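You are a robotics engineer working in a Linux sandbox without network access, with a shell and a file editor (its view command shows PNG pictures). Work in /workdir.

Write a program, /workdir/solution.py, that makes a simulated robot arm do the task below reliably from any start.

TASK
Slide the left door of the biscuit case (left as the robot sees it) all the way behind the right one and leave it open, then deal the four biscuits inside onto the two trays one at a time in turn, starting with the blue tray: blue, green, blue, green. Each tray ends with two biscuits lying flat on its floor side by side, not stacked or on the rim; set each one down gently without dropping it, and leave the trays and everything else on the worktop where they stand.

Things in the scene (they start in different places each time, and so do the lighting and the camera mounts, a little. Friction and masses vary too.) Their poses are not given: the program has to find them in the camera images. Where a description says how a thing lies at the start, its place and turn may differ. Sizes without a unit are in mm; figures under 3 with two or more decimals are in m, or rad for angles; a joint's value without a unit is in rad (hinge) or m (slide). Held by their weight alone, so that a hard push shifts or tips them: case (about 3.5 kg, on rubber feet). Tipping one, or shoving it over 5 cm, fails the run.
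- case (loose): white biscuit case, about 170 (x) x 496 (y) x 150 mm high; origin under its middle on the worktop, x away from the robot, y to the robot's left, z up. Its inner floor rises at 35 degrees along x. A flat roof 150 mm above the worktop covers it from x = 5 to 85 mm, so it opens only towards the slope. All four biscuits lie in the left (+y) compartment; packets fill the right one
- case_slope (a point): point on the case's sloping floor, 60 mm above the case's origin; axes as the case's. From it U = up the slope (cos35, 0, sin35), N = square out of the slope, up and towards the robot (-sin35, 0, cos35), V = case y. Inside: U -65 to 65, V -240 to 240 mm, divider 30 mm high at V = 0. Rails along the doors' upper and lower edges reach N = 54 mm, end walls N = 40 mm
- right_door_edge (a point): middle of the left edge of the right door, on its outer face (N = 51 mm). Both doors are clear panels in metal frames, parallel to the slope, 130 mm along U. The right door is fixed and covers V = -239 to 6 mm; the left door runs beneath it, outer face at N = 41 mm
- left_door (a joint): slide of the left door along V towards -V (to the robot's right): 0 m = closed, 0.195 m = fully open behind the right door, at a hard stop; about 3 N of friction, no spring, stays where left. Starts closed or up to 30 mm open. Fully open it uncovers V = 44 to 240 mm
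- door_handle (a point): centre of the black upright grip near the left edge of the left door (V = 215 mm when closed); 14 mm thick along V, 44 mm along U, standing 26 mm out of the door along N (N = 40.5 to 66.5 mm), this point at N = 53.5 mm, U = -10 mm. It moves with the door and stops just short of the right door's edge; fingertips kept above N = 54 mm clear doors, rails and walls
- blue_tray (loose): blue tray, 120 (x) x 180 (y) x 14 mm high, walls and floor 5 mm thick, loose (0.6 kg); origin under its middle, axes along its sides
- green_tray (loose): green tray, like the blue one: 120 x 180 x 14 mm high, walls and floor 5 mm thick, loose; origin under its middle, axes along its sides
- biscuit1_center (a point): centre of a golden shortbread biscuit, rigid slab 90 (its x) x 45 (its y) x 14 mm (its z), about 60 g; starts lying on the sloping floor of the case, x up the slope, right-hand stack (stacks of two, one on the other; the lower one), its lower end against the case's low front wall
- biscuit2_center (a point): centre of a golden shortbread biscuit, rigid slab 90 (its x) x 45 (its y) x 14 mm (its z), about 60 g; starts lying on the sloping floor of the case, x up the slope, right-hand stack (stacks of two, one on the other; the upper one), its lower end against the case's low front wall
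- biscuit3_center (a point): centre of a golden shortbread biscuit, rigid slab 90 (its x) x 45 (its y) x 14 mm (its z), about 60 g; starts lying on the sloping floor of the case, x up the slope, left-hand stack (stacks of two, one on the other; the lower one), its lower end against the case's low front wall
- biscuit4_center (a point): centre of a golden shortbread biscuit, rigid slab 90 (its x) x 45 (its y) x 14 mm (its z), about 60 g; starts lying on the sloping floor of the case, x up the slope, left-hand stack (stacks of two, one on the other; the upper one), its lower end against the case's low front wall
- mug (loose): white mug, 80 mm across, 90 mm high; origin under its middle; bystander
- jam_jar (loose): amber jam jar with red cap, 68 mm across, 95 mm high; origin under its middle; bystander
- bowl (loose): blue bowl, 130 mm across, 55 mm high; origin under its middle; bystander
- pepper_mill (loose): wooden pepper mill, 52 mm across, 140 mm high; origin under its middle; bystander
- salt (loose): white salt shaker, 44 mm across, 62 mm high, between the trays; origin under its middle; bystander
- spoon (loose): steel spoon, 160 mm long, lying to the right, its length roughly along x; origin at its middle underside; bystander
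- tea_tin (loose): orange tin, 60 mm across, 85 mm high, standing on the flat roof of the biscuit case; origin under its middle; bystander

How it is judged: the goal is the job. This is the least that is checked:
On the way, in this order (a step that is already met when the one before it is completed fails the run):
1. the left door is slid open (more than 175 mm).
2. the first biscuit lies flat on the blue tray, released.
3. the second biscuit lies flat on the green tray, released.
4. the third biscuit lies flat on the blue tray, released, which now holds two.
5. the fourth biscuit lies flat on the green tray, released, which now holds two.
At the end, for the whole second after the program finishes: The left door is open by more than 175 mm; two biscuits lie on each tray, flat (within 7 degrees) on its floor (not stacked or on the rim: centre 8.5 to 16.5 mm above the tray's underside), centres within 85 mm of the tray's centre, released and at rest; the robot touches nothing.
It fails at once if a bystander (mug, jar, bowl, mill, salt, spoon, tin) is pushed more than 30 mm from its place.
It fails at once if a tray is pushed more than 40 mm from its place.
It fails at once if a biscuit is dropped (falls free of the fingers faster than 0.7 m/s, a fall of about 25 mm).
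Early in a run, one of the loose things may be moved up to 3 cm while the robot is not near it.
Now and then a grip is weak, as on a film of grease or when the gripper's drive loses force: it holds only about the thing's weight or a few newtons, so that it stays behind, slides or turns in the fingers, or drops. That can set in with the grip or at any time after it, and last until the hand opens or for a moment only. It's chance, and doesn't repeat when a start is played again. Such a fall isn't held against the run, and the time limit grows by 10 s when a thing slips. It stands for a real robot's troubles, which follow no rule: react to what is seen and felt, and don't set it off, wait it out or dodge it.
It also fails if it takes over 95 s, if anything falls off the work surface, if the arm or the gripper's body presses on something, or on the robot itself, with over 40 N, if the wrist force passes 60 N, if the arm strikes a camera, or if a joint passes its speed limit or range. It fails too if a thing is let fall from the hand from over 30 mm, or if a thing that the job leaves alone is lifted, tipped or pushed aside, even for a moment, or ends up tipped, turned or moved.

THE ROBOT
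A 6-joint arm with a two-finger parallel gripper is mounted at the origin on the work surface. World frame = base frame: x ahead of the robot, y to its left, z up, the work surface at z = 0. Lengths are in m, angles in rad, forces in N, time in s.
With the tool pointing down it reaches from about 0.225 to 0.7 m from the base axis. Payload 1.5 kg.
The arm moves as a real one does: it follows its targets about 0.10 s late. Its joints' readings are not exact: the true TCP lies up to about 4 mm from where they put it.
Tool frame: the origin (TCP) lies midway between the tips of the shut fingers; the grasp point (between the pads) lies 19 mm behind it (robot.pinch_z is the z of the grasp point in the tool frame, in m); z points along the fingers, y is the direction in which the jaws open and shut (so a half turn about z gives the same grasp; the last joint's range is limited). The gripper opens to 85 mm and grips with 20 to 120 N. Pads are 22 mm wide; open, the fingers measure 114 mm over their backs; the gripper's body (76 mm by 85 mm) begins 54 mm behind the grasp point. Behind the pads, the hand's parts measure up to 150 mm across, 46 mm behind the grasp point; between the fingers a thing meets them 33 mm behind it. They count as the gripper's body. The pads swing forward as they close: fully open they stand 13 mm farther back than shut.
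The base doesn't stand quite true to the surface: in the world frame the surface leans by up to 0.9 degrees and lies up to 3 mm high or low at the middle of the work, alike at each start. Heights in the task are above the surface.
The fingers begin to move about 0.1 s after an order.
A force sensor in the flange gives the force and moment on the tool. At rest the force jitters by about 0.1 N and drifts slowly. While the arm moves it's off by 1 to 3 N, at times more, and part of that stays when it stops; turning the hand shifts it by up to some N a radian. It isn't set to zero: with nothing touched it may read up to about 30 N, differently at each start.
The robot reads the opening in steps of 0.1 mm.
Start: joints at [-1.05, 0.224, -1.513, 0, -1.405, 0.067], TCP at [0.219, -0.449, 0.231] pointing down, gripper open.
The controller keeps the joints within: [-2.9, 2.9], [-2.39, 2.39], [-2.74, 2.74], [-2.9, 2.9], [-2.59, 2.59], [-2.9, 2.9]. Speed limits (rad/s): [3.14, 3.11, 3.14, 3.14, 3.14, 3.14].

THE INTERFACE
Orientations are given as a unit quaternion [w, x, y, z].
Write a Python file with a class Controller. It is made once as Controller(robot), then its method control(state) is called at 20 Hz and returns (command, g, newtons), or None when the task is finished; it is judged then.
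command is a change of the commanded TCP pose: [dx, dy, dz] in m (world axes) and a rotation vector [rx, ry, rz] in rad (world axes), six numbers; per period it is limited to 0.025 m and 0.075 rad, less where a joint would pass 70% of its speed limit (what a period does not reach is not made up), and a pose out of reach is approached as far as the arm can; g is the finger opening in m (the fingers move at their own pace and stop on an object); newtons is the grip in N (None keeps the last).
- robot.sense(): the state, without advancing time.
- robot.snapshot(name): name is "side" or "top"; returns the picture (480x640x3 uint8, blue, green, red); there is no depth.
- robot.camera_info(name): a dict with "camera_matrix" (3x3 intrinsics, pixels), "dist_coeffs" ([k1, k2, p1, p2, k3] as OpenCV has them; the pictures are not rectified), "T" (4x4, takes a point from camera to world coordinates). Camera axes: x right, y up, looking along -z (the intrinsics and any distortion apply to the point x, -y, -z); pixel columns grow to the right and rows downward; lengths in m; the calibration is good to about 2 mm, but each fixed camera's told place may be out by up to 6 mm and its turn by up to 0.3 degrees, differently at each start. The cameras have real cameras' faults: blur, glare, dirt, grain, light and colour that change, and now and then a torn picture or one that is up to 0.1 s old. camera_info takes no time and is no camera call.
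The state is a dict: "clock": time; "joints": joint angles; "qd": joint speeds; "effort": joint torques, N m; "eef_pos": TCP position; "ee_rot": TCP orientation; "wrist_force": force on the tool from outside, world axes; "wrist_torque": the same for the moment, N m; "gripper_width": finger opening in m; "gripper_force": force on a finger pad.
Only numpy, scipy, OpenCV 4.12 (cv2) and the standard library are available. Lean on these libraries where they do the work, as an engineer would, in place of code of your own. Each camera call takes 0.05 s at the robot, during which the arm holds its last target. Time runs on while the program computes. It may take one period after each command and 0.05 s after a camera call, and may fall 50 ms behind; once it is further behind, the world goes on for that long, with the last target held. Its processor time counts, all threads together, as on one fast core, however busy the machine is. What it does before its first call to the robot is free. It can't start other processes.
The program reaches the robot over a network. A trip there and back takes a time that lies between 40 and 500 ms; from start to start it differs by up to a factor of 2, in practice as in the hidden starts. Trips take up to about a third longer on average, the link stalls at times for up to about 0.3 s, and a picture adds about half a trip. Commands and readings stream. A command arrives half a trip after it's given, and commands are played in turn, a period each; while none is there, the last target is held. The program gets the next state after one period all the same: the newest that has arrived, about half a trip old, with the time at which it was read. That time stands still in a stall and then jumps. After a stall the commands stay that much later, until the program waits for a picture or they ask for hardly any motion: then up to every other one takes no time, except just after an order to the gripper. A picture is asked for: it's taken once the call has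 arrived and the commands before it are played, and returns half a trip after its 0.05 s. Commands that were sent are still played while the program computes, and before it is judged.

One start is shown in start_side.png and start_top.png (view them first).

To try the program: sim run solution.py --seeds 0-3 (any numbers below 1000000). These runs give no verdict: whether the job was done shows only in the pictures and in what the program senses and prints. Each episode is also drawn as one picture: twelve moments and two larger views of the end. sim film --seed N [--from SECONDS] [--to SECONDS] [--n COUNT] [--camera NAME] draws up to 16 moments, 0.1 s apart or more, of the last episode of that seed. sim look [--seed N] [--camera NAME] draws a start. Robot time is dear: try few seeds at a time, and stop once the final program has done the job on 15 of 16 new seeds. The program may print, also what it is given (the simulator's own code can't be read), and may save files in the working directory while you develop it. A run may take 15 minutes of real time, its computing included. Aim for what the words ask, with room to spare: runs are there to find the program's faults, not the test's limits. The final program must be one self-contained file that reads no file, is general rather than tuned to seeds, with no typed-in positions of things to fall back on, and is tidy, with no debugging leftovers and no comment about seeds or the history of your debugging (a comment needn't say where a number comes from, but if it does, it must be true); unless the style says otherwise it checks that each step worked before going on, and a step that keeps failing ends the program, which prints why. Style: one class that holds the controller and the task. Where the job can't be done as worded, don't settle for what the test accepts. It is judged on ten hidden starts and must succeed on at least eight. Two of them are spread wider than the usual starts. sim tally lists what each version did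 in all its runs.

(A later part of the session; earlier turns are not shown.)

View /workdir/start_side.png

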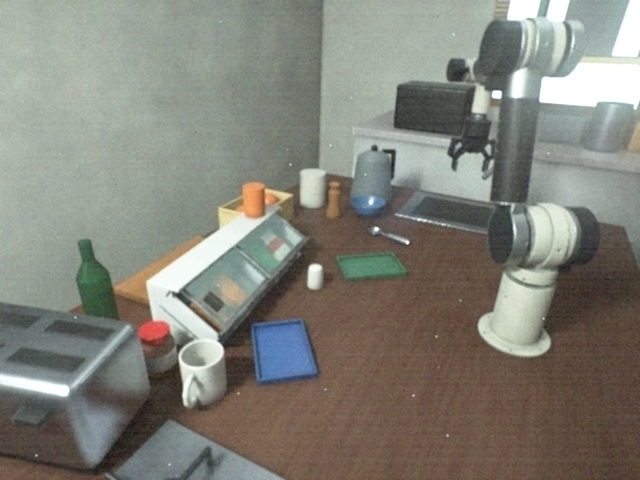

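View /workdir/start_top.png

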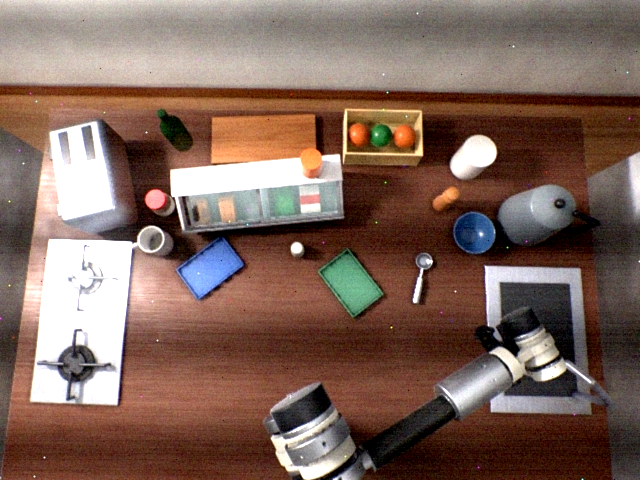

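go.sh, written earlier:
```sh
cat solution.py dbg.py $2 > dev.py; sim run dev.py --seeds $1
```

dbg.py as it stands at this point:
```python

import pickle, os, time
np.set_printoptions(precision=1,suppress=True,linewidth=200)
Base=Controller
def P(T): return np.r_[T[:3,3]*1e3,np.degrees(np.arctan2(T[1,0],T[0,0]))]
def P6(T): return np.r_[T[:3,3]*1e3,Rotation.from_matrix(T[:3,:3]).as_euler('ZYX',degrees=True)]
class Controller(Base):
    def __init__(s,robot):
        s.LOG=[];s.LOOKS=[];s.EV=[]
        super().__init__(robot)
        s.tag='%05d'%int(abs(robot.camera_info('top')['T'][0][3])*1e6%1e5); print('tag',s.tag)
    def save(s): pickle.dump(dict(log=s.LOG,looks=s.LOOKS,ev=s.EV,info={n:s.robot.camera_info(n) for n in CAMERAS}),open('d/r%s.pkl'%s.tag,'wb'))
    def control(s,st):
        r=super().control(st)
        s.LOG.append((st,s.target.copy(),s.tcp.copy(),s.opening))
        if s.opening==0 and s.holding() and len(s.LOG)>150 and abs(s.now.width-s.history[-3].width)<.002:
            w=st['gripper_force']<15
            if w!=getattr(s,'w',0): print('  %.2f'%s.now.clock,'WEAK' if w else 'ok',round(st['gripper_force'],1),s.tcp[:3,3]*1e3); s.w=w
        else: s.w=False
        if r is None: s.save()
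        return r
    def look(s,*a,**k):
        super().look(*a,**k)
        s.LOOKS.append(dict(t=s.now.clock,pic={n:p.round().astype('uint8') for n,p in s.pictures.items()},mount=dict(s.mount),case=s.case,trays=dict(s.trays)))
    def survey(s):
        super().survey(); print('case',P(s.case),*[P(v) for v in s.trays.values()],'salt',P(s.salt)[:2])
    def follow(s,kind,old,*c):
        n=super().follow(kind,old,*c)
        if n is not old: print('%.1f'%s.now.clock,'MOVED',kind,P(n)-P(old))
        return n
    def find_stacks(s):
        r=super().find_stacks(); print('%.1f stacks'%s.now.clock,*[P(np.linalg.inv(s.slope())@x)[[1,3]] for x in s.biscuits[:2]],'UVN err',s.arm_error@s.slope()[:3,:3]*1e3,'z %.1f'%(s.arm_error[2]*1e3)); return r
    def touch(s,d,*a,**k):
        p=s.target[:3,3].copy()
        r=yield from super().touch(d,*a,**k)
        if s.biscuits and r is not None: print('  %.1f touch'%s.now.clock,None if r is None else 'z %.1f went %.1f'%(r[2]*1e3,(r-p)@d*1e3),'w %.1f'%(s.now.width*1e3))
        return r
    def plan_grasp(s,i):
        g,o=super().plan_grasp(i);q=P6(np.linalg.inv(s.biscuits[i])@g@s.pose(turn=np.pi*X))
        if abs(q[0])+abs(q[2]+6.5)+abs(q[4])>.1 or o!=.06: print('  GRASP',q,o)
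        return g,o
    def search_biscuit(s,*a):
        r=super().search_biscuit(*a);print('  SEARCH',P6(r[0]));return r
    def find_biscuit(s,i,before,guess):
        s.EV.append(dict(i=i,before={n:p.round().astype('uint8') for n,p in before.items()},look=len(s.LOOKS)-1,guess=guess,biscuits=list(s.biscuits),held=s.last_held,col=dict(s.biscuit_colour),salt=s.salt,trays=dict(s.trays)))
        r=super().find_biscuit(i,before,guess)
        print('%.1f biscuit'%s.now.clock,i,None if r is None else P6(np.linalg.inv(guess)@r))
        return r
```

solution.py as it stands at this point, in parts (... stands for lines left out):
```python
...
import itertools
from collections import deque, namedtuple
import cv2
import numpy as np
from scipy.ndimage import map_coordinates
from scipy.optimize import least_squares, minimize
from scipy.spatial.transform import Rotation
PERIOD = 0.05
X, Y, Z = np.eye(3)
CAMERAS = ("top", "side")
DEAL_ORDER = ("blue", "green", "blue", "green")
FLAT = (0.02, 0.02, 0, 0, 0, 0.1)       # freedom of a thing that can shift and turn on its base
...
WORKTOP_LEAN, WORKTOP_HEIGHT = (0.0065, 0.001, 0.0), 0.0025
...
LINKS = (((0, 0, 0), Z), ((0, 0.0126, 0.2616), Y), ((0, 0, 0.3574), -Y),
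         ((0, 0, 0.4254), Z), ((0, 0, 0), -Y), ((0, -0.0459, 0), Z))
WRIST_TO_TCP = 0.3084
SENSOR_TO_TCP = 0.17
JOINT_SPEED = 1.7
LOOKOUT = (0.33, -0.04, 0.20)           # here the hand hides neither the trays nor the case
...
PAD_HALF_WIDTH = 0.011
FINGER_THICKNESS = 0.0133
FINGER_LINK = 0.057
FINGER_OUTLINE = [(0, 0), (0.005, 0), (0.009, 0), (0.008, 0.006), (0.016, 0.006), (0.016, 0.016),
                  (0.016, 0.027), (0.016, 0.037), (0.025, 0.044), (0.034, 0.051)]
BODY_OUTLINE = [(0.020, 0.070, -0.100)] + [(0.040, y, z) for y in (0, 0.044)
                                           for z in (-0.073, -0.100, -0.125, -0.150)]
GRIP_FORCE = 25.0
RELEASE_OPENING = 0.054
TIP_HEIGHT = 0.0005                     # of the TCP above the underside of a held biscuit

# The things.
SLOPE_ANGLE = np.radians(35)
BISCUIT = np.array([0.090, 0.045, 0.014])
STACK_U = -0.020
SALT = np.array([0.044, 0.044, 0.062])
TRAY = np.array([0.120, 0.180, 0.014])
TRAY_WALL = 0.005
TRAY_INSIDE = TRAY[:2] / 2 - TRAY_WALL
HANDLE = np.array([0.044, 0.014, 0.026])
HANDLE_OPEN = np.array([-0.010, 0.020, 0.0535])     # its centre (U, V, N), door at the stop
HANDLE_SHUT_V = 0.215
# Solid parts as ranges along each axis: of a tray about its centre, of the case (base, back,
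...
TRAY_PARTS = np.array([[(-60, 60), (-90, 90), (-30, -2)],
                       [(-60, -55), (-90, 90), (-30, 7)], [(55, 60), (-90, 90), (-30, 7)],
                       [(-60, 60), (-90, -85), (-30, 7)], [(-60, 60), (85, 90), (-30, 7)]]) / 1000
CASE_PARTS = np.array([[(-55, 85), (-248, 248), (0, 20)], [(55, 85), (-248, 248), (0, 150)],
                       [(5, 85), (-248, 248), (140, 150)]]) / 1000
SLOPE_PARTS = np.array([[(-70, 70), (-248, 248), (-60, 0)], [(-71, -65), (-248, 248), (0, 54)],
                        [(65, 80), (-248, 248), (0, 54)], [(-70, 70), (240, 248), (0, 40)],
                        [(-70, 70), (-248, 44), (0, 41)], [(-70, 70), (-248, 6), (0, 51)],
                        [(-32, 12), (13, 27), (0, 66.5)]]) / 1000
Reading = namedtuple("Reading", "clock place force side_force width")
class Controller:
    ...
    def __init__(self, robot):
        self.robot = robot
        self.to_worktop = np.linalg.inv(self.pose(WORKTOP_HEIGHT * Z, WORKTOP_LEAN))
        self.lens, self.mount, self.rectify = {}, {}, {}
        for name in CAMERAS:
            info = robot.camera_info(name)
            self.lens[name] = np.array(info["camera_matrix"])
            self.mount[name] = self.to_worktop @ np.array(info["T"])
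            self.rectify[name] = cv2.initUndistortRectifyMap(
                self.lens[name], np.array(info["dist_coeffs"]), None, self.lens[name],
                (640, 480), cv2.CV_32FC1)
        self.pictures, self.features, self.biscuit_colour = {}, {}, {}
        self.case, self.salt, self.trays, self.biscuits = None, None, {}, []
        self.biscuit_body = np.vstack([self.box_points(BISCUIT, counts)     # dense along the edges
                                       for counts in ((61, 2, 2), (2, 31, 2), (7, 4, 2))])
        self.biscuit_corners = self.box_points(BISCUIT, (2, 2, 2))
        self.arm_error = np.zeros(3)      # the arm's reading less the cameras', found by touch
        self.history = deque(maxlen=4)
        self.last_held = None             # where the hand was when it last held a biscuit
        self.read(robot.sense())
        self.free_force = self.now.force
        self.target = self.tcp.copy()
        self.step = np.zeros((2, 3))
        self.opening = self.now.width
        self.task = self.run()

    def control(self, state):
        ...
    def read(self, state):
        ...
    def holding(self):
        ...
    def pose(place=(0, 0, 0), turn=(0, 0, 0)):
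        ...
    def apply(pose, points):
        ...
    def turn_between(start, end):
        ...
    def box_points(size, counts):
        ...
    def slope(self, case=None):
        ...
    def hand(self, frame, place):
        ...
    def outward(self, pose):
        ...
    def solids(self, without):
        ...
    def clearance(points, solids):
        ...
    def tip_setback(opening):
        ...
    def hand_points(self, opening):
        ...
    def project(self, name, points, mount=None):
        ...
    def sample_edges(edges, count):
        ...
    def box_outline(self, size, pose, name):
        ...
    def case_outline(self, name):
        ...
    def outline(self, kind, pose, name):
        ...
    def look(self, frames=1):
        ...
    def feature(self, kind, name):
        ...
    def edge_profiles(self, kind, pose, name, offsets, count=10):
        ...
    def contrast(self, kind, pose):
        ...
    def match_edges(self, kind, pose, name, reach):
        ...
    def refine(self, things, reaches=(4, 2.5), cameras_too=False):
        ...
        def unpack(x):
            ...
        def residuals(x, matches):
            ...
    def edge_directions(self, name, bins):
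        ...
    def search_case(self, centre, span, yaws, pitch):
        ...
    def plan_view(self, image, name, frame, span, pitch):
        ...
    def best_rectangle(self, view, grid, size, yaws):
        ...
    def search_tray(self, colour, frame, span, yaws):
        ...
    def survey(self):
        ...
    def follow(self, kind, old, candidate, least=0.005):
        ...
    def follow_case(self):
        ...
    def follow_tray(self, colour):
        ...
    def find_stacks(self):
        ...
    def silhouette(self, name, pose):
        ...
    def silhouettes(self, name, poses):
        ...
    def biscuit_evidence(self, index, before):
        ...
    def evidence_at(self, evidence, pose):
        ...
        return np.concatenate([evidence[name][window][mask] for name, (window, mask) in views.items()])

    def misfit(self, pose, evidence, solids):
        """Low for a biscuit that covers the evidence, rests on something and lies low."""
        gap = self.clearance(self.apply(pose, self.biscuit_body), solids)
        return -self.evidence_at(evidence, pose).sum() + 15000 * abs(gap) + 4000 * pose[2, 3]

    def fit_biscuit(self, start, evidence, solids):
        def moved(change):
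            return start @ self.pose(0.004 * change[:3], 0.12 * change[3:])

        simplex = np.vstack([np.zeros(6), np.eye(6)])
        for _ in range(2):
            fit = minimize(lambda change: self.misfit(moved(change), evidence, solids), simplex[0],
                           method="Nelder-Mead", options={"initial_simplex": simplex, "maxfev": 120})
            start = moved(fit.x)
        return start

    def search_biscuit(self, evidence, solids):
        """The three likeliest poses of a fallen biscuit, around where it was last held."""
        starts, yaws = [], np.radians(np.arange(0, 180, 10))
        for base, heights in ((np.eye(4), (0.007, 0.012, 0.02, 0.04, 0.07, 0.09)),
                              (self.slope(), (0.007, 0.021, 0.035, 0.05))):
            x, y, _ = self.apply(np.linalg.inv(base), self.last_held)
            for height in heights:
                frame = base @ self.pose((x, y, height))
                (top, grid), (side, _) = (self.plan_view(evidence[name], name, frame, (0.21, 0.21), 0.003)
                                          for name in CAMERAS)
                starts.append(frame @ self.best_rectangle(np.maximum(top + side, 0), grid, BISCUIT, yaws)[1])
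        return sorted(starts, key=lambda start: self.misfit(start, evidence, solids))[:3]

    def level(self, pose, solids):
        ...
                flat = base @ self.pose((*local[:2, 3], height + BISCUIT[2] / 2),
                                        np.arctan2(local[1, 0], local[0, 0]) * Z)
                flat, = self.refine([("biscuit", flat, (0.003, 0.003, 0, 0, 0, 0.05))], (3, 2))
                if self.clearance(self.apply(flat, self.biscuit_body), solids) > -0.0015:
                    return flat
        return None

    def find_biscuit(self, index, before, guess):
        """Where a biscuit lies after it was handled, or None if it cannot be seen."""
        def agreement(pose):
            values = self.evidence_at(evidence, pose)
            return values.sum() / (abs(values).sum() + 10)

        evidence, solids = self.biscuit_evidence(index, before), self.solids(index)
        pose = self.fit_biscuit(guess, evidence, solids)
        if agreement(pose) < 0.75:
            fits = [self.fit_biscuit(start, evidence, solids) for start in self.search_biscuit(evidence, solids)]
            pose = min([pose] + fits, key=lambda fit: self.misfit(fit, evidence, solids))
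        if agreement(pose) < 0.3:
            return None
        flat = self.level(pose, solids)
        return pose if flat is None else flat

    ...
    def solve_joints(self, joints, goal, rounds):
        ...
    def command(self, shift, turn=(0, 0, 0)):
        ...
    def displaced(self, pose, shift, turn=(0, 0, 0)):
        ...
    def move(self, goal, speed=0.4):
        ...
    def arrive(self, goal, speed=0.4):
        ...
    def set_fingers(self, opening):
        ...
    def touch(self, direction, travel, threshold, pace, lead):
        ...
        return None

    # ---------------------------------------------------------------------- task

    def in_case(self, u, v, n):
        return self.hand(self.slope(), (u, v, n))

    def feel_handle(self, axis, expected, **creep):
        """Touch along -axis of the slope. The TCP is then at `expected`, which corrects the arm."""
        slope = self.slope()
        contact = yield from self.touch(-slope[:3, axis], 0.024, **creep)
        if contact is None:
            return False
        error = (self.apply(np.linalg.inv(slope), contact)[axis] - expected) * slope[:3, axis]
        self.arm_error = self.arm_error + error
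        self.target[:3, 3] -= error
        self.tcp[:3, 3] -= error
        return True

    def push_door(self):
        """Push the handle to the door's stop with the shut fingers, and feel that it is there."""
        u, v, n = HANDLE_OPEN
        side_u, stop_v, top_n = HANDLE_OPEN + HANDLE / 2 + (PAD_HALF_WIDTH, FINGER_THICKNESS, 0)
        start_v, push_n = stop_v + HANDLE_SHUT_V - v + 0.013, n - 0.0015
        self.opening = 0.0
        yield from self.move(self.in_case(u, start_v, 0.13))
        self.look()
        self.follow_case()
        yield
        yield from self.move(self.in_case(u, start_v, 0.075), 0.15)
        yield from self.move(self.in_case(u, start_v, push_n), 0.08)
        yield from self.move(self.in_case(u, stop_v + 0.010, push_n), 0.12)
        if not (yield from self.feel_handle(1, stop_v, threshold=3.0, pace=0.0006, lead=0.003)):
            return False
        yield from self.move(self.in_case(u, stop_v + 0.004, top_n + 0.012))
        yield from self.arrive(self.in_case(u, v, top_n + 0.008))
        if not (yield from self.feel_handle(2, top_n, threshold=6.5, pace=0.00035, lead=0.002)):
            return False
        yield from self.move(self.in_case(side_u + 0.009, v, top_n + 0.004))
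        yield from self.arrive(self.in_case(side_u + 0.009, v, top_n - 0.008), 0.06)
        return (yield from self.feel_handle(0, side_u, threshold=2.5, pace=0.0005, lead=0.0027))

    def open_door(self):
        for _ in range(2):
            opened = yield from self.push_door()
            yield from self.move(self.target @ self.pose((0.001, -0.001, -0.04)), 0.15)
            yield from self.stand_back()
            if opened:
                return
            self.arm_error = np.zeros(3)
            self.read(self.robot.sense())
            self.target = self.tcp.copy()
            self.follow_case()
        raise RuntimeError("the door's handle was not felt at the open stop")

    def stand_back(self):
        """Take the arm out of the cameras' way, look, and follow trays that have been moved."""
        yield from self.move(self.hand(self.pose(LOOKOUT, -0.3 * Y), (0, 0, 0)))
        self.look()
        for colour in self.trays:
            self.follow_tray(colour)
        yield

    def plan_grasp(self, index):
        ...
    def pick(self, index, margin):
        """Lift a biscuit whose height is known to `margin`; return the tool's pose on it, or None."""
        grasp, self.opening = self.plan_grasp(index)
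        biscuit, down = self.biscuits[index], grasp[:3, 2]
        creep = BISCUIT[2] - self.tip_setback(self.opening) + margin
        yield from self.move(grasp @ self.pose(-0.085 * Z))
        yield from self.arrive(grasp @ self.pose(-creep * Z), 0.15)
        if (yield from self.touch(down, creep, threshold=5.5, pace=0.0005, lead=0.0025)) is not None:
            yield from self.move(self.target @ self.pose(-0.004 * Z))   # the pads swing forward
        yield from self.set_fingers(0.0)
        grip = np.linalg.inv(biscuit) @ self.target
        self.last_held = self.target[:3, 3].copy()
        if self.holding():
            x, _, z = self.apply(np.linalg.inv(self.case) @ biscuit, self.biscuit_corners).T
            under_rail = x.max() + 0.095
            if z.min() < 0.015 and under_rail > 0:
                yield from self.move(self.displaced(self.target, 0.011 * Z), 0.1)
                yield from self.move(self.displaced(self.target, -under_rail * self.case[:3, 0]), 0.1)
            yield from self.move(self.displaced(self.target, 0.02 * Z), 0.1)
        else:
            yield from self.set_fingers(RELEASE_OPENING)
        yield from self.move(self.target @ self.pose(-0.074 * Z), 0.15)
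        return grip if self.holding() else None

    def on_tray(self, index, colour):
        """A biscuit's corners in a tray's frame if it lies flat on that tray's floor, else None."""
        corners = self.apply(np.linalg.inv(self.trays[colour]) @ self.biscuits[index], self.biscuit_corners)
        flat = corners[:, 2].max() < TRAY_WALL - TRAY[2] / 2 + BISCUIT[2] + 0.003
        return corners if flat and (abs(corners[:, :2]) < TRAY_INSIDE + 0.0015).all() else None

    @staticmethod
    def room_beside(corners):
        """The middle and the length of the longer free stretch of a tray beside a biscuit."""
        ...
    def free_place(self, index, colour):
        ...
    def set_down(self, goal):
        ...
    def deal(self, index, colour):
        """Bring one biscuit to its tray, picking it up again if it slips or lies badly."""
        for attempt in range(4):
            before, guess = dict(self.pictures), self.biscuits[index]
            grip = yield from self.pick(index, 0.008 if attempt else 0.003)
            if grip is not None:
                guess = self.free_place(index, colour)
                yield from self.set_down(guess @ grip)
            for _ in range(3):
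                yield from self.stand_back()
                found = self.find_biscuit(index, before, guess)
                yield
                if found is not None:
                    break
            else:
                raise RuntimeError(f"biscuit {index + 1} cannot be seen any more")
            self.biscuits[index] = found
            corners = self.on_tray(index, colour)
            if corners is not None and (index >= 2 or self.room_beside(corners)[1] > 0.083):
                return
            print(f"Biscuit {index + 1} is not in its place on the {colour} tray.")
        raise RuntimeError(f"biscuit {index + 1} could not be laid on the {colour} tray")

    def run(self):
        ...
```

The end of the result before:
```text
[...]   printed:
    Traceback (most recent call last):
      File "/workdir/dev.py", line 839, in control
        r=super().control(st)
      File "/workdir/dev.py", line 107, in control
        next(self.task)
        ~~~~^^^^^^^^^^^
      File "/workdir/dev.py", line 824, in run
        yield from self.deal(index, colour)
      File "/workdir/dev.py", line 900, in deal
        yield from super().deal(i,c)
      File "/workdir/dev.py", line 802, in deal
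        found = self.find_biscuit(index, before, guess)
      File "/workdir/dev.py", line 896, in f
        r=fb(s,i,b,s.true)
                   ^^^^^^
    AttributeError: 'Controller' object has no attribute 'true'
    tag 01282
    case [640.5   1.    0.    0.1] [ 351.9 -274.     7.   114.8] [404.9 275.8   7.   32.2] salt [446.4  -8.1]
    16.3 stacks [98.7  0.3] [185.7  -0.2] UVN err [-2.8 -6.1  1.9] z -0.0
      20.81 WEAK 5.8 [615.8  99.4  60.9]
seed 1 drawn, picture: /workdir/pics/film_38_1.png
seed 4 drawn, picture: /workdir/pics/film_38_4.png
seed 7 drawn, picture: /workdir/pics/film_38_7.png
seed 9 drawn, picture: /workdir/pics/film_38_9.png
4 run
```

```bash
cd /workdir; sim tally; wc solution.py; awk 'length>110' solution.py; sed -n 125,445p solution.py
```

```bash
cd /workdir; bash go.sh 20-27 | cut -c1-150 | grep -v -E "drawn|printed"
```

```text
version 1, probe.py: 10 runs, on seeds 0-9; peak wrist force 0 N, highest fall 0 mm, largest shift of a thing to be left alone 0 mm
version 2, probe2.py: 2 runs, on seeds 0-1; peak wrist force 60 N, highest fall 0 mm, largest shift of a thing to be left alone 0 mm
version 3, dev.py: 2 runs, on seeds 2-3; peak wrist force 8 N, highest fall 0 mm, largest shift of a thing to be left alone 0 mm
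version 4, dev.py: 1 runs, on seeds 2; peak wrist force 23 N, highest fall 0 mm, largest shift of a thing to be left alone 0 mm
version 5, dev.py: 3 runs, on seeds 2-4; peak wrist force 28 N, highest fall 0 mm, largest shift of a thing to be left alone 0 mm
version 6, dev.py: 2 runs, on seeds 3-4; peak wrist force 25 N, highest fall 0 mm, largest shift of a thing to be left alone 0 mm
version 7, dev.py: 8 runs, on seeds 4-11; peak wrist force 30 N, highest fall 0 mm, largest shift of a thing to be left alone 1 mm
version 8, dev.py: 6 runs, on seeds 0-1,4,7-9; peak wrist force 37 N, highest fall 0 mm, largest shift of a thing to be left alone 0 mm
version 9, dev.py: 4 runs, on seeds 1,4,7,9; peak wrist force 31 N, highest fall 2 mm, largest shift of a thing to be left alone 0 mm
The program as it stands hasn't run.
  825  5178 44445 solution.py
            fits = [self.fit_biscuit(start, evidence, solids) for start in self.search_biscuit(evidence, solids)]
            path.append(self.solve_joints(path[-1], self.displaced(self.target, share * shift, share * turn), 2))
            if abs(self.now.width - start.width) > 0.002 and abs(self.now.width - self.history[-3].width) < 0.0005:
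        if not self.history or self.now.clock > self.history[-1].clock:
            self.history.append(self.now)
        if self.holding():
            self.last_held = self.tcp[:3, 3].copy()

    def holding(self):
        return abs(self.now.width - BISCUIT[1]) < 0.004

    # ------------------------------------------------------------------ geometry

    @staticmethod
    def pose(place=(0, 0, 0), turn=(0, 0, 0)):
        matrix = np.eye(4)
        matrix[:3, :3] = cv2.Rodrigues(np.array(turn, float))[0]
        matrix[:3, 3] = place
        return matrix

    @staticmethod
    def apply(pose, points):
        return np.asarray(points) @ pose[:3, :3].T + pose[:3, 3]

    @staticmethod
    def turn_between(start, end):
        return Rotation.from_matrix(end[:3, :3] @ start[:3, :3].T).as_rotvec()

    @staticmethod
    def box_points(size, counts):
        """A lattice through a centred box."""
        lines = (np.linspace(-side / 2, side / 2, count) for side, count in zip(size, counts))
        return np.array(list(itertools.product(*lines)))

    def slope(self, case=None):
        """The frame (U, V, N) of the case's sloping floor."""
        return (self.case if case is None else case) @ self.pose(0.060 * Z, -SLOPE_ANGLE * Y)

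    def hand(self, frame, place):
        """The tool pose at `place` in `frame`, pointing down its z with the jaws along its y."""
        return frame @ self.pose(place, np.pi * X)

    def outward(self, pose):
        """The pose or its half turn about z, whichever has x pointing away from the robot."""
        return pose if pose[:2, 0] @ pose[:2, 3] > 0 else pose @ self.pose(turn=np.pi * Z)

    def solids(self, without):
        """Everything near the work but one biscuit, as boxes (to their frames, half sizes)."""
        boxes = [(self.pose(-0.5 * Z), (3, 3, 1)), (self.salt, SALT)]
        boxes += [(pose, BISCUIT) for index, pose in enumerate(self.biscuits) if index != without]
        parts = [(self.case, CASE_PARTS), (self.slope(), SLOPE_PARTS)]
        for frame, bounds in parts + [(tray, TRAY_PARTS) for tray in self.trays.values()]:
            boxes += [(frame @ self.pose(part.mean(axis=1)), np.ptp(part, axis=1)) for part in bounds]
        poses, sizes = zip(*boxes)
        return np.linalg.inv(poses), np.array(sizes) / 2

    @staticmethod
    def clearance(points, solids):
        """The least distance of the points from the solids, negative inside them."""
        frames, halves = solids
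        local = points @ frames[:, :3, :3].transpose(0, 2, 1) + frames[:, None, :3, 3]
        return (abs(local) - halves[:, None]).max(axis=2).min()

    @staticmethod
    def tip_setback(opening):
        """How far behind the TCP the fingertips stand, as they swing on their links."""
        return FINGER_LINK - np.sqrt(FINGER_LINK ** 2 - (opening / 2 - 0.005) ** 2)

    def hand_points(self, opening):
        """Points on the hand's outside in the tool frame, with a little margin sideways."""
        outline = [(PAD_HALF_WIDTH + 0.002, opening / 2 + out, -self.tip_setback(opening) - back)
                   for out, back in FINGER_OUTLINE] + BODY_OUTLINE
        return np.array([(share * x, side * y, z) for x, y, z in outline
                         for share in np.linspace(-1, 1, 5) for side in (-1, 1)])

    def project(self, name, points, mount=None):
        mount = self.mount[name] if mount is None else mount
        rays = (points - mount[:3, 3]) @ (mount[:3, :3] * [1, -1, -1])
        return rays[..., :2] / rays[..., 2:] * np.diag(self.lens[name])[:2] + self.lens[name][:2, 2]

    @staticmethod
    def sample_edges(edges, count):
        """Points, directions and inward directions along edges (start, end, inward)."""
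        start, end, inward = (np.repeat(part, count, axis=0) for part in zip(*edges))
        share = np.tile(np.linspace(0.1, 0.9, count), len(edges))[:, None]
        along = (end - start) / np.linalg.norm(end - start, axis=1, keepdims=True)
        return start + share * (end - start), along, inward

    def box_outline(self, size, pose, name):
        """The long edges of the silhouette of a box centred on `pose`."""
        eye, half, axes = self.apply(np.linalg.inv(pose), self.mount[name][:3, 3]), size / 2, np.eye(3)
        edges = []
        for i, j, k in ((0, 1, 2), (1, 2, 0), (2, 0, 1)):
            for a, b in itertools.product((-1, 1), repeat=2):
                sees_j, sees_k = a * eye[j] > half[j], b * eye[k] > half[k]
                if sees_j != sees_k and size[i] > 0.02:
                    middle = a * half[j] * axes[j] + b * half[k] * axes[k]
                    edges.append((middle - half[i] * axes[i], middle + half[i] * axes[i],
                                  -b * axes[k] if sees_j else -a * axes[j]))
        return edges

    def case_outline(self, name):
        """The edges of the case that a camera sees as bright on their inward side."""
        slope = self.slope(np.eye(4))
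        edges = [((0.085, -0.248, 0.15), (0.085, 0.248, 0.15), -X),
                 ((0.005, -0.248, 0.15), (0.085, -0.248, 0.15), Y)]
        if name == "top":
            edges += [((0.005, -0.248, 0.15), (0.005, 0.248, 0.15), X),
                      ((0.005, 0.248, 0.15), (0.085, 0.248, 0.15), -Y),
                      (*self.apply(slope, [(-0.07, -0.248, 0.054), (-0.07, 0.248, 0.054)]), X),
                      (*self.apply(slope, [(-0.065, 0.248, 0.04), (0.04, 0.248, 0.04)]), -Y),
                      (*self.apply(slope, [(-0.065, -0.248, 0.04), (0.04, -0.248, 0.04)]), Y)]
        else:
            edges += [((0.005, -0.248, 0.146), (0.005, 0.248, 0.146), Z),
                      ((0.085, 0.248, 0.01), (0.085, 0.248, 0.14), -X),
                      ((0.08, 0.248, 0.001), (-0.05, 0.248, 0.001), Z),
                      (*self.apply(slope, [(-0.06, -0.239, 0.051), (0.05, -0.239, 0.051)]), Y)]
        return edges

    def outline(self, kind, pose, name):
        if kind == "case":
            return self.case_outline(name)
        sizes = {"blue": TRAY, "green": TRAY, "biscuit": BISCUIT, "stack": BISCUIT * [1, 1, 2]}
        return self.box_outline(sizes[kind], pose, name)

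    # -------------------------------------------------------------------- vision

    def look(self, frames=1):
        """Take undistorted pictures; the median of several removes grain and torn frames."""
        for name in CAMERAS:
            shots = [self.robot.snapshot(name) for _ in range(frames)]
            picture = np.sort(shots, axis=0)[frames // 2] if frames > 1 else shots[0]
            picture = cv2.remap(picture, *self.rectify[name], cv2.INTER_LINEAR)
            self.pictures[name] = cv2.GaussianBlur(picture.astype(np.float32), (0, 0), 0.7)
        self.features = {}

    def feature(self, kind, name):
        """A one-channel picture in which a thing of this kind is brighter than its surround."""
        if (kind, name) not in self.features:
            b, g, r = cv2.split(self.pictures[name] + 15)
            if kind == "case":
                image = (b + g + r) / 765
            elif kind == "blue":
                image = (b - r) / (b + r)
            elif kind == "green":
                image = 1.5 * (g - r) / (g + r)
            else:
                image = 0.7 * np.log(r) - 0.4 * np.log(b)
            self.features[kind, name] = image
        return self.features[kind, name]

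    def edge_profiles(self, kind, pose, name, offsets, count=10):
        """Outline points, their pixels and inward normals, and the feature across them."""
        points, along, inward = self.sample_edges(self.outline(kind, pose, name), count)
        pixels, ahead, inside = self.project(
            name, self.apply(pose, [points, points + 0.001 * along, points + 0.001 * inward]))
        normals = (ahead - pixels)[:, ::-1] * [1, -1]
        normals *= np.sign(np.sum(normals * (inside - pixels), axis=1, keepdims=True))
        normals /= np.linalg.norm(normals, axis=1, keepdims=True) + 1e-12
        across = pixels[:, None] + offsets[:, None] * normals[:, None]
        values = map_coordinates(self.feature(kind, name), across.T[::-1], order=1, mode="nearest")
        return points, pixels, normals, values.T

    def contrast(self, kind, pose):
        """For each camera, how well the outline at this pose shows, from -1 to 1."""
        steps = [np.diff(self.edge_profiles(kind, pose, name, np.array([-1.3, 1.3]), 6)[3])
                 for name in CAMERAS]
        return np.array([np.tanh(step / 0.1).mean() for step in steps])

    def match_edges(self, kind, pose, name, reach):
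        """Pair the outline's points with the strongest edges within `reach` pixels."""
        offsets = np.arange(-reach - 0.5, reach + 0.6, 0.25)
        points, pixels, normals, values = self.edge_profiles(kind, pose, name, offsets)
        rise = values[:, 4:] - values[:, :-4]
        best, strength = rise.argmax(axis=1), rise.max(axis=1)
        clear = (best > 0) & (best < rise.shape[1] - 1) & (strength > 0.012)
        found = pixels + offsets[best + 2, None] * normals
        return points, found, normals, clear * np.minimum(strength / 0.05, 1)

    def refine(self, things, reaches=(4, 2.5), cameras_too=False):
        """Fit things (kind, pose, freedom) to the edges in both pictures; return their poses.

        `freedom` is the expected error of each of the pose's six coordinates, 0 if it is fixed.
        """
        mount_error = np.repeat([0.0035, 0.0025], 3) * cameras_too
        spread = np.array([mount_error] * 2 + [freedom for _, _, freedom in things], float)
        starts = [self.mount[name] for name in CAMERAS] + [pose for _, pose, _ in things]
        free = spread > 0

        def unpack(x):
            change = np.zeros(spread.shape)
            change[free] = x[2:] * spread[free]
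            return [start @ self.pose(c[:3], c[3:]) for start, c in zip(starts, change)]

        def residuals(x, matches):
            poses, misses = unpack(x), []
            for camera, thing, points, found, normals, weight in matches:
                pixels = self.project(CAMERAS[camera], self.apply(poses[2 + thing], points), poses[camera])
                bloom = 0.5 * x[camera] * (things[thing][0] == "case")    # white spreads outwards
                misses.append(weight * (np.sum((found - pixels) * normals, axis=1) + bloom))
            misses = np.concatenate(misses)
            return np.r_[np.sign(misses) * np.sqrt(np.log1p(misses ** 2)) / 1.5, x]

        x = np.zeros(2 + free.sum())
        poses = starts
        for reach in reaches:
            matches = [(camera, thing, *self.match_edges(kind, poses[2 + thing], name, reach))
                       for camera, name in enumerate(CAMERAS)
                       for thing, (kind, _, _) in enumerate(things)]
            x = least_squares(residuals, x, args=(matches,), method="lm", ftol=1e-3).x
            poses = unpack(x)
            self.mount = dict(zip(CAMERAS, poses))
        return poses[2:]

    def edge_directions(self, name, bins):
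        """For each of `bins` normal directions, a map of how clear an edge lies near each pixel."""
        image = np.log(self.pictures[name] + 25)
        dx, dy = (cv2.Sobel(image, -1, *order, scale=1 / 8) for order in ((1, 0), (0, 1)))
        xx, xy, yy = (cv2.transform(p, np.full((1, 3), 1 / 3)) for p in (dx * dx, dx * dy, dy * dy))
        energy = xx + yy + 1e-9
        strength = np.sqrt(energy) / (np.sqrt(energy) + 0.03)
        maps = []
        for angle in np.arange(bins) * np.pi / bins:
            c, s = float(np.cos(angle)), float(np.sin(angle))
            aligned = (xx * c * c + 2 * xy * c * s + yy * s * s) / energy
            maps.append(cv2.dilate(strength * cv2.pow(aligned, 8), np.ones((3, 3))))
        return np.array(maps)

    def search_case(self, centre, span, yaws, pitch):
        """The pose on a grid at which most of the case's outline lies on edges."""
        offsets = np.meshgrid(*(np.arange(-s, s + 1e-6, pitch) for s in span), [0.0])
        places = (centre + np.stack(offsets, axis=-1).reshape(-1, 3)).astype(np.float32)
        scores, bins = np.zeros((len(yaws), len(places))), 12
        for name in CAMERAS:
            maps = self.edge_directions(name, bins)
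            points, along, _ = self.sample_edges(self.case_outline(name), 6)
            for score, yaw in zip(scores, yaws):
                turned, ahead = self.apply(self.pose(turn=yaw * Z), [points, points + 0.01 * along])
                dx, dy = (self.project(name, ahead + centre) - self.project(name, turned + centre)).T
                normal = np.rint(np.arctan2(dx, -dy) / np.pi * bins).astype(int) % bins
                pixels = np.rint(self.project(name, turned[:, None] + places)).astype(int)
                score += maps[normal[:, None], pixels[..., 1].clip(0, 479),
                              pixels[..., 0].clip(0, 639)].mean(axis=0)
        yaw, place = np.unravel_index(scores.argmax(), scores.shape)
        return self.pose(places[place], yaws[yaw] * Z)

    def plan_view(self, image, name, frame, span, pitch):
        """A picture resampled on the xy plane of `frame`, and the grid's points in that frame."""
        grid = np.stack(np.meshgrid(*(np.arange(-s, s + 1e-6, pitch) for s in span), [0.0]), axis=-1)
        pixels = self.project(name, self.apply(frame, grid[:, :, 0])).astype(np.float32)
        return cv2.remap(image, pixels, None, cv2.INTER_LINEAR), grid[:, :, 0]

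    def best_rectangle(self, view, grid, size, yaws):
        """The score and pose of the rectangle that is brightest against a band around it."""
        pitch, band = grid[0, 1, 0] - grid[0, 0, 0], 0.012
        radius = int((np.hypot(*size[:2]) / 2 + band) / pitch) + 1
        x, y = np.meshgrid(*[np.arange(-radius, radius + 1) * pitch] * 2)
        best = (-np.inf, None)
        for yaw in yaws:
            c, s = np.cos(yaw), np.sin(yaw)
            outside = np.maximum(abs(x * c + y * s) - size[0] / 2, abs(y * c - x * s) - size[1] / 2)
            core, ring = outside < 0, (outside >= 0) & (outside < band)
            kernel = (core / core.sum() - ring / ring.sum()).astype(np.float32)
            _, score, _, (col, row) = cv2.minMaxLoc(
                cv2.filter2D(view, -1, kernel, borderType=cv2.BORDER_REPLICATE))
            if score > best[0]:
                best = (score, self.pose(grid[row, col], yaw * Z))
        return best

    def search_tray(self, colour, frame, span, yaws):
        view = 0
        for name in CAMERAS:
            plan, grid = self.plan_view(self.pictures[name], name, frame, span, 0.004)
            share = plan[..., ("blue", "green").index(colour)] / (plan.sum(axis=2) + 30)
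            tint = np.maximum(share - 0.34, 0)
            view = view + np.minimum(tint / max(0.7 * np.percentile(tint, 99), 0.02), 1) / 2
        score, place = self.best_rectangle(view, grid, TRAY, yaws)
        return score, frame @ place

    def survey(self):
        """Find the case and the trays anywhere within reach, and make the cameras agree."""
        for _ in range(3):
            self.look(frames=3)
            case = self.search_case(0.6 * X, (0.16, 0.26), np.radians(np.arange(-36, 37, 2.4)), 0.008)
            found = {colour: self.search_tray(colour, self.pose((0.42, 0, TRAY[2] / 2)), (0.3, 0.56),
                                              np.radians(np.arange(0, 180, 6)))
                     for colour in ("blue", "green")}
            if min(score for score, _ in found.values()) > 0.4 and self.contrast("case", case).max() > 0.15:
                break
        else:
            raise RuntimeError("the case and the two trays cannot be made out in the pictures")
        things = [("case", case, FLAT)] + [(colour, pose, FLAT) for colour, (_, pose) in found.items()]
        self.case, *trays = self.refine(things, reaches=(6, 4, 2.5), cameras_too=True)
        self.trays = dict(zip(found, trays))
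        between = self.pose((trays[0][:3, 3] + trays[1][:3, 3]) / 2 * [1, 1, 0] + SALT[2] * Z)
        view, grid = self.plan_view(self.pictures["top"].min(axis=2), "top", between, (0.16, 0.12), 0.003)
        _, salt = self.best_rectangle(view, grid, 0.8 * SALT, [0])
        self.salt = between @ salt @ self.pose(-SALT[2] / 2 * Z)

    def follow(self, kind, old, candidate, least=0.005):
        """The refined candidate if it is clearly elsewhere and fits better, else the old pose."""
        new, = self.refine([(kind, candidate, FLAT)])
        moved = np.linalg.norm(new[:3, 3] - old[:3, 3]) + 0.05 * np.linalg.norm(self.turn_between(old, new))
        gain = np.mean(self.contrast(kind, new) - self.contrast(kind, old))
        return new if moved > least and gain > 0.02 else old

    def follow_case(self):
        yaws = self.turn_between(np.eye(4), self.case)[2] + np.radians(np.arange(-8, 9, 2))
        candidate = self.search_case(self.case[:3, 3], (0.04, 0.04), yaws, 0.005)
        self.case = self.follow("case", self.case, candidate)

    def follow_tray(self, colour):
        old = self.trays[colour]
        _, candidate = self.search_tray(colour, old, (0.11, 0.14), np.radians(np.arange(-20, 21, 5)))
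        riders = [index for index in range(len(self.biscuits)) if self.on_tray(index, colour) is not None]
        self.trays[colour] = new = self.follow(colour, old, candidate, 0.012 if riders else 0.005)
        for index in riders:
            self.biscuits[index] = new @ np.linalg.inv(old) @ self.biscuits[index]

    def find_stacks(self):
        """Find the four biscuits, upper ones first, and learn their colour."""
        places = np.arange(0.066, 0.218, 0.002)
        poses = [self.slope() @ self.pose((STACK_U, v, BISCUIT[2])) for v in places]
        scores = np.array([self.contrast("stack", pose).mean() for pose in poses])
```

```text
seed 20: ran (75.88 s, 1.18 s of it while the program computed)
  peaks (forces smoothed over 0.04 s; joint_speed as a share of its limit): {'wrist_N': 26.99, 'joint_speed': 0.52}
    tag 23299
    case [606.3  50.8   0.  -10.2] [ 361.6 -250.6    7.    59.4] [407.9 283.4   7.  122.2] salt [452.7  34.4]
    15.1 stacks [101.5  -0.7] [182.    0.1] UVN err [-0.2  0.6  0.4] z 0.2
      25.8 touch z 6.1 went 0.4 w 44.2
    29.5 biscuit 0 [0.8 3.2 0.  0.7 0.  0. ]
      40.9 touch z 6.2 went 0.3 w 44.2
    44.8 biscuit 1 [-1.7  0.   0.   0.2  0.   0. ]
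      55.3 touch z 6.1 went 0.4 w 44.4
    59.0 biscuit 2 [0.1 3.4 0.  1.2 0.  0. ]
      70.5 touch z 6.2 went 0.3 w 44.2
    74.3 biscuit 3 [-1.2 -0.6  0.   1.3  0.   0. ]
    The door is open and two biscuits lie on each tray.
seed 21: ran (70.8 s, 1.1 s of it while the program computed)
  peaks (forces smoothed over 0.04 s; joint_speed as a share of its limit): {'wrist_N': 28.62, 'joint_speed': 0.49}
    tag 22669
    case [651.5 125.8   0.    1.8] [ 433.1 -284.6    7.   126.8] [371. 266.   7.  28.] salt [389.1   8.7]
    16.4 stacks [104.7  -0.4] [184.3   0. ] UVN err [ 1.9 -3.9 -1.1] z 0.2
      27.1 touch z 6.2 went 0.3 w 44.2
    29.9 biscuit 0 [1.8 1.4 0.  0.8 0.  0. ]
      39.8 touch z 6.2 went 0.3 w 44.2
    42.7 biscuit 1 [ 1.2 -2.7  0.  -0.3  0.   0. ]
      53.5 touch z 6.1 went 0.4 w 44.2
    56.3 biscuit 2 [1.5 1.9 0.  0.1 0.  0. ]
      66.5 touch z 6.0 went 0.5 w 44.2
    69.2 biscuit 3 [ 1.8 -2.4  0.   0.5  0.   0. ]
    The door is open and two biscuits lie on each tray.
seed 22: ran (67.29 s, 1.69 s of it while the program computed)
  peaks (forces smoothed over 0.04 s; joint_speed as a share of its limit): {'wrist_N': 24.27, 'joint_speed': 0.49}
    tag 95259
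    case [617.9 -16.    0.   -7.8] [409.9 218.2   7.  170. ] [ 412.1 -211.     7.   172.6] salt [440.   45.6]
    15.4 stacks [101.6  -0.4] [180.4  -0.3] UVN err [ 3.1  1.2 -2.1] z 0.1
      24.9 touch z 5.9 went 0.6 w 44.4
    27.5 biscuit 0 [ 1.6 -2.6  0.  -1.1  0.   0. ]
      37.7 touch z 6.0 went 0.5 w 44.4
    40.2 biscuit 1 [ 4.2 -0.9  0.   0.6  0.   0. ]
      49.8 touch z 6.0 went 0.5 w 44.4
    52.5 biscuit 2 [ 1.3 -1.8  0.   0.5  0.   0. ]
      62.7 touch z 5.8 went 0.7 w 44.4
      SEARCH [ 419.9 -176.    12.   170.     0.     0. ]
    65.0 biscuit 3 [ 3.4 -1.8  0.   4.4  0.   0. ]
    The door is open and two biscuits lie on each tray.
seed 23: ran (69.68 s, 1.34 s of it while the program computed)
  peaks (forces smoothed over 0.04 s; joint_speed as a share of its limit): {'wrist_N': 33.67, 'joint_speed': 0.5}
    tag 13711
    case [595.1  74.2   0.    2.5] [414.8 222.7   7.    1.4] [ 410.4 -155.2    7.     4.1] salt [417.6   6.7]
    15.8 stacks [100.8  -0.8] [187.5   0.2] UVN err [ 1.3  1.2 -0.8] z 0.1
      20.10 WEAK 12.7 [566.1 173.5  60.9]
      26.5 touch z 3.0 went 3.5 w 44.8
    29.3 biscuit 0 [ 1.5 -2.3  0.   0.9  0.   0. ]
      39.7 touch z 5.7 went 0.8 w 44.2
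    42.7 biscuit 1 [ 3.3 -2.7  0.  -0.6  0.   0. ]
      53.0 touch z 5.9 went 0.6 w 44.4
    55.6 biscuit 2 [ 1.1 -3.8  0.   1.7  0.   0. ]
      60.38 WEAK 12.5 [570.3 260.5  49.4]
      60.58 ok 31.0 [570.4 259.2  55.4]
      65.7 touch z 8.2 went 13.3 w 44.1
    68.1 biscuit 3 [ 1.6 -0.   0.  -0.7  0.   0. ]
    The door is open and two biscuits lie on each tray.
seed 24: ran (67.2 s, 1.38 s of it while the program computed)
  peaks (forces smoothed over 0.04 s; joint_speed as a share of its limit): {'wrist_N': 24.65, 'joint_speed': 0.5}
    tag 12863
    case [579.4 -20.3   0.   -9.1] [446.3 190.3   7.  162.4] [ 366.7 -262.2    7.    19.4] salt [435.5   0.1]
    15.4 stacks [102.   -0.8] [181.    0.2] UVN err [ 4.7 -6.5 -3.3] z 0.1
      24.9 touch z 6.1 went 0.4 w 44.4
    27.5 biscuit 0 [ 2.1 -2.9  0.   1.2  0.   0. ]
      37.5 touch z 6.5 went 0.0 w 44.2
    40.0 biscuit 1 [ 3.6 -4.   0.  -0.7  0.   0. ]
      49.9 touch z 6.1 went 0.4 w 44.4
    52.5 biscuit 2 [ 2.  -2.3  0.   1.3  0.   0. ]
      62.9 touch z 6.5 went -0.0 w 44.2
    65.6 biscuit 3 [ 4.3 -1.7  0.  -0.   0.   0. ]
    The door is open and two biscuits lie on each tray.
seed 25: ran (75.84 s, 1.15 s of it while the program computed)
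  peaks (forces smoothed over 0.04 s; joint_speed as a share of its limit): {'wrist_N': 28.68, 'joint_speed': 0.46}
    tag 98487
    case [659.5 -69.    0.   -1.1] [ 464.7 -326.     7.    86.5] [316.9 323.4   7.   79.3] salt [452.8 -22.3]
    16.6 stacks [97.1 -0.7] [184.9  -0.2] UVN err [ 4.4 -5.6 -3.3] z -0.2
      28.4 touch z 3.6 went 2.9 w 44.5
    31.8 biscuit 0 [ 2.   3.6  0.  -0.7  0.   0. ]
      37.85 WEAK 3.6 [597.8 117.2 144.3]
      37.93 ok 30.4 [594.1 118.7 141.9]
      42.1 touch z 11.6 went 9.9 w 43.9
    45.3 biscuit 1 [-8.9 -2.1  0.  -1.1  0.   0. ]
      56.7 touch z 6.4 went 0.1 w 44.4
    60.2 biscuit 2 [1.1 4.6 0.  1.5 0.  0. ]
      71.0 touch z 6.4 went 0.1 w 44.2
    74.3 biscuit 3 [-3.8 -2.1  0.  -1.4  0.   0. ]
    The door is open and two biscuits lie on each tray.
seed 26: ran (71.07 s, 1.21 s of it while the program computed)
  peaks (forces smoothed over 0.04 s; joint_speed as a share of its limit): {'wrist_N': 30.23, 'joint_speed': 0.51}
    tag 27471
    case [630.3 -61.2   0.   -8.9] [456.3 286.6   7.   64.4] [ 360.4 -240.9    7.    44.3] salt [428.4 -25.1]
    15.6 stacks [100.    0.1] [186.6  -0.3] UVN err [ 3.6 -3.4 -2.5] z -0.0
      25.7 touch z 6.1 went 0.4 w 44.2
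    28.8 biscuit 0 [-1.4 -3.1  0.   0.6  0.   0. ]
      39.6 touch z 6.0 went 0.5 w 44.4
    42.4 biscuit 1 [ 0.1 -2.1  0.  -0.3  0.   0. ]
      53.1 touch z 5.9 went 0.6 w 44.2
    56.1 biscuit 2 [-2.1 -3.7  0.   0.6  0.   0. ]
      66.7 touch z 6.1 went 0.4 w 44.4
    69.5 biscuit 3 [-0.3 -0.8  0.  -0.   0.   0. ]
    The door is open and two biscuits lie on each tray.
seed 27: ran (71.51 s, 1.21 s of it while the program computed)
  peaks (forces smoothed over 0.04 s; joint_speed as a share of its limit): {'wrist_N': 29.51, 'joint_speed': 0.49}
    tag 01863
    case [616.4  39.2   0.    7.6] [ 383.2 -209.8    7.    89.5] [343.7 282.9   7.  131. ] salt [431.4  -2.5]
    16.0 stacks [103.7  -0.6] [185.2   0.9] UVN err [ 2.  -3.3 -1.6] z -0.2
      26.3 touch z 6.4 went 0.1 w 44.2
    29.6 biscuit 0 [ 0.8  4.7  0.  -0.   0.   0. ]
      40.2 touch z 6.5 went -0.0 w 44.2
    43.2 biscuit 1 [ 3.4 -2.4  0.  -1.7  0.   0. ]
      53.3 touch z 6.3 went 0.2 w 44.2
    56.6 biscuit 2 [0.8 4.3 0.  0.5 0.  0. ]
      66.9 touch z 6.6 went -0.1 w 44.2
    70.0 biscuit 3 [ 3.6 -1.9  0.  -1.3  0.   0. ]
    The door is open and two biscuits lie on each tray.
8 run
```

```bash
cd /workdir; python3 - <<'E'
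s=open('solution.py').read()
def rep(a,b):
    global s
    assert s.count(a)==1,a
    s=s.replace(a,b)
rep('''        return pose if pose[:2, 0] @ pose[:2, 3] > 0 else pose @ self.pose(turn=np.pi * Z)
''','''        away = pose[:2, 3] / np.linalg.norm(pose[:2, 3]) + X[:2]
        return pose if pose[:2, 0] @ away > 0 else pose @ self.pose(turn=np.pi * Z)
''')
rep('''        between = self.pose((trays[0][:3, 3] + trays[1][:3, 3]) / 2 * [1, 1, 0] + SALT[2] * Z)
        view, grid = self.plan_view(self.pictures["top"].min(axis=2), "top", between, (0.16, 0.12), 0.003)
        _, salt = self.best_rectangle(view, grid, 0.8 * SALT, [0])
        self.salt = between @ salt @ self.pose(-SALT[2] / 2 * Z)
''','''        self.salt = self.find_salt()

    def find_salt(self):
        """The white spot between the trays, in front of the case."""
        x, y, _ = np.mean([tray[:3, 3] for tray in self.trays.values()], axis=0)
        between = self.pose((x, y, SALT[2]))
        view, grid = self.plan_view(self.pictures["top"].min(axis=2), "top", between, (0.16, 0.12), 0.003)
        view[self.apply(np.linalg.inv(self.case) @ between, grid)[..., 0] > CASE_FRONT] = np.median(view)
        _, top = self.best_rectangle(view, grid, 0.8 * SALT, [0])
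        return between @ top @ self.pose(-SALT[2] / 2 * Z)
''')
rep("STACK_U = -0.020\n","STACK_U = -0.020\nCASE_FRONT = -0.095                     # x just in front of the overhanging lower rail\n")
rep("x.max() + 0.095","x.max() - CASE_FRONT")
rep('''        self.case = self.follow("case", self.case, candidate)
''','''        old, self.case = self.case, self.follow("case", self.case, candidate)
        for index, biscuit in enumerate(self.biscuits):
            local = np.linalg.inv(old) @ biscuit
            if local[0, 3] > CASE_FRONT:
                self.biscuits[index] = self.case @ local
''')
rep('''    def search_biscuit(self, evidence, solids):
        """The three likeliest poses of a fallen biscuit, around where it was last held."""''','''    def search_biscuit(self, evidence, solids, around):
        """The three likeliest poses of a biscuit that fell somewhere around a point."""''')
rep("self.apply(np.linalg.inv(base), self.last_held)","self.apply(np.linalg.inv(base), around)")
rep("def find_biscuit(self, index, before, guess):","def find_biscuit(self, index, before, guess, around):")
rep('''            fits = [self.fit_biscuit(start, evidence, solids) for start in self.search_biscuit(evidence, solids)]
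''','''            starts = self.search_biscuit(evidence, solids, around)
            fits = [self.fit_biscuit(start, evidence, solids) for start in starts]
''')
rep('''            path.append(self.solve_joints(path[-1], self.displaced(self.target, share * shift, share * turn), 2))
''','''            waypoint = self.displaced(self.target, share * shift, share * turn)
            path.append(self.solve_joints(path[-1], waypoint, 2))
''')
rep('''            if abs(self.now.width - start.width) > 0.002 and abs(self.now.width - self.history[-3].width) < 0.0005:
''','''            stopped = abs(self.now.width - self.history[-3].width) < 0.0005
            if stopped and abs(self.now.width - start.width) > 0.002:
''')
rep('''            self.arm_error = np.zeros(3)
            self.read(self.robot.sense())
            self.target = self.tcp.copy()
            self.follow_case()
''','''            self.correct_arm(-self.arm_error)
''')
rep('''        error = (self.apply(np.linalg.inv(slope), contact)[axis] - expected) * slope[:3, axis]
        self.arm_error = self.arm_error + error
        self.target[:3, 3] -= error
        self.tcp[:3, 3] -= error
        return True
''','''        self.correct_arm((self.apply(np.linalg.inv(slope), contact)[axis] - expected) * slope[:3, axis])
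        return True
''')
rep('''    def feel_handle(''','''    def correct_arm(self, error):
        self.arm_error = self.arm_error + error
        self.target[:3, 3] -= error
        self.tcp[:3, 3] -= error

    def feel_handle(''')
rep('''follow trays that have been moved."""''','''follow anything that was moved."""''')
rep('''        self.look()
        for colour in self.trays:
''','''        self.look()
        self.follow_case()
        for colour in self.trays:
''')
rep('''    def on_tray(self, index, colour):
        """A biscuit's corners in a tray's frame if it lies flat on that tray's floor, else None."""
        corners = self.apply(np.linalg.inv(self.trays[colour]) @ self.biscuits[index], self.biscuit_corners)
''','''    def on_tray(self, index, colour, wall_gap=-0.002):
        """A biscuit's corners in a tray's frame if it lies flat on that tray's floor, else None."""
        corners = self.apply(np.linalg.inv(self.trays[colour]) @ self.biscuits[index], self.biscuit_corners)
''')
rep("TRAY_INSIDE + 0.0015","TRAY_INSIDE - wall_gap")
rep('''            for _ in range(3):
                yield from self.stand_back()
                found = self.find_biscuit(index, before, guess)
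''','''            source = self.biscuits[index][:3, 3]
            for around in (self.last_held, source, (source + guess[:3, 3]) / 2):
                yield from self.stand_back()
                found = self.find_biscuit(index, before, guess, around)
''')
rep('''            corners = self.on_tray(index, colour)
            if corners is not None and (index >= 2 or self.room_beside(corners)[1] > 0.083):''','''            # One that seems to touch a wall may be resting on the rim, so it is laid again.
            corners = self.on_tray(index, colour, wall_gap=0.002)
            if corners is not None and (index >= 2 or self.room_beside(corners)[1] > ROOM_TO_LAY):''')
rep("RELEASE_OPENING = 0.054\n","RELEASE_OPENING = 0.054\nROOM_TO_LAY = 0.083                     # length of tray needed by a biscuit and the fingers\n")
rep('''    def fit_biscuit(self, start, evidence, solids):
''','''    def fit_biscuit(self, start, evidence, solids):
        """The pose of least misfit near `start`."""
''')
rep('''    def search_tray(self, colour, frame, span, yaws):
''','''    def search_tray(self, colour, frame, span, yaws):
        """The score and pose of the best tray-sized patch of a colour around `frame`."""
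''')
open('solution.py','w').write(s)
s=open('dbg.py').read()
rep("def find_biscuit(s,i,before,guess):","def find_biscuit(s,i,before,guess,a):");rep("super().find_biscuit(i,before,guess)","super().find_biscuit(i,before,guess,a)")
open('dbg.py','w').write(s)
E
awk 'length>110' solution.py
cat > drop.py <<'E'
    def control(s,st):
        r=Controller.control0(s,st)
        if r is not None and s.biscuits and s.holding() and s.opening==0 and not getattr(s,'dropped',0) and len(s.EV)==s.when()[0]:
            if s.apply(np.linalg.inv(s.case),s.tcp[:3,3])[0]<s.when()[1]: s.dropped=6;print('DROP',s.tcp[:3,3])
        if getattr(s,'dropped',0)>1: s.dropped-=1; return r[0],.055,r[2]
        return r
    def when(s): return (0,-.075)
E
sed 's/def control(s,st):/def control0(s,st):/' dbg.py > dbg0.py; cat solution.py dbg0.py drop.py > dev.py; sim run dev.py --seeds 22 | cut -c1-150
```

```text
seed 22: ran (40.14 s, 3.48 s of it while the program computed)
  peaks (forces smoothed over 0.04 s; joint_speed as a share of its limit): {'wrist_N': 31.97, 'joint_speed': 0.46}
  printed:
    tag 95259
    case [617.9 -16.    0.   -7.8] [409.9 218.2   7.  170. ] [ 412.1 -211.     7.   172.6] salt [440.   45.6]
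    15.8 stacks [100.9  -0.5] [179.7  -0.4] UVN err [ 3.   1.2 -2.2] z -0.0
    DROP [0.6 0.1 0.1]
    23.5 biscuit 0 [ 30.3 -17.1   7.2   1.4  -5.8  -2.2]
    Biscuit 1 is not in its place on the blue tray.
      32.5 touch z 8.2 went 13.3 w 44.4
      SEARCH [404.  185.7  12.  170.    0.    0. ]
    35.1 biscuit 0 None
      SEARCH [403.6 185.   12.  170.    0.    0. ]
    36.5 biscuit 0 None
      SEARCH [402.2 190.1  12.    0.    0.    0. ]
    37.9 biscuit 0 None
    Stopped at 38.8 s: biscuit 1 cannot be seen any more
seed 22 drawn, picture: /workdir/pics/film_47_22.png
1 run
```

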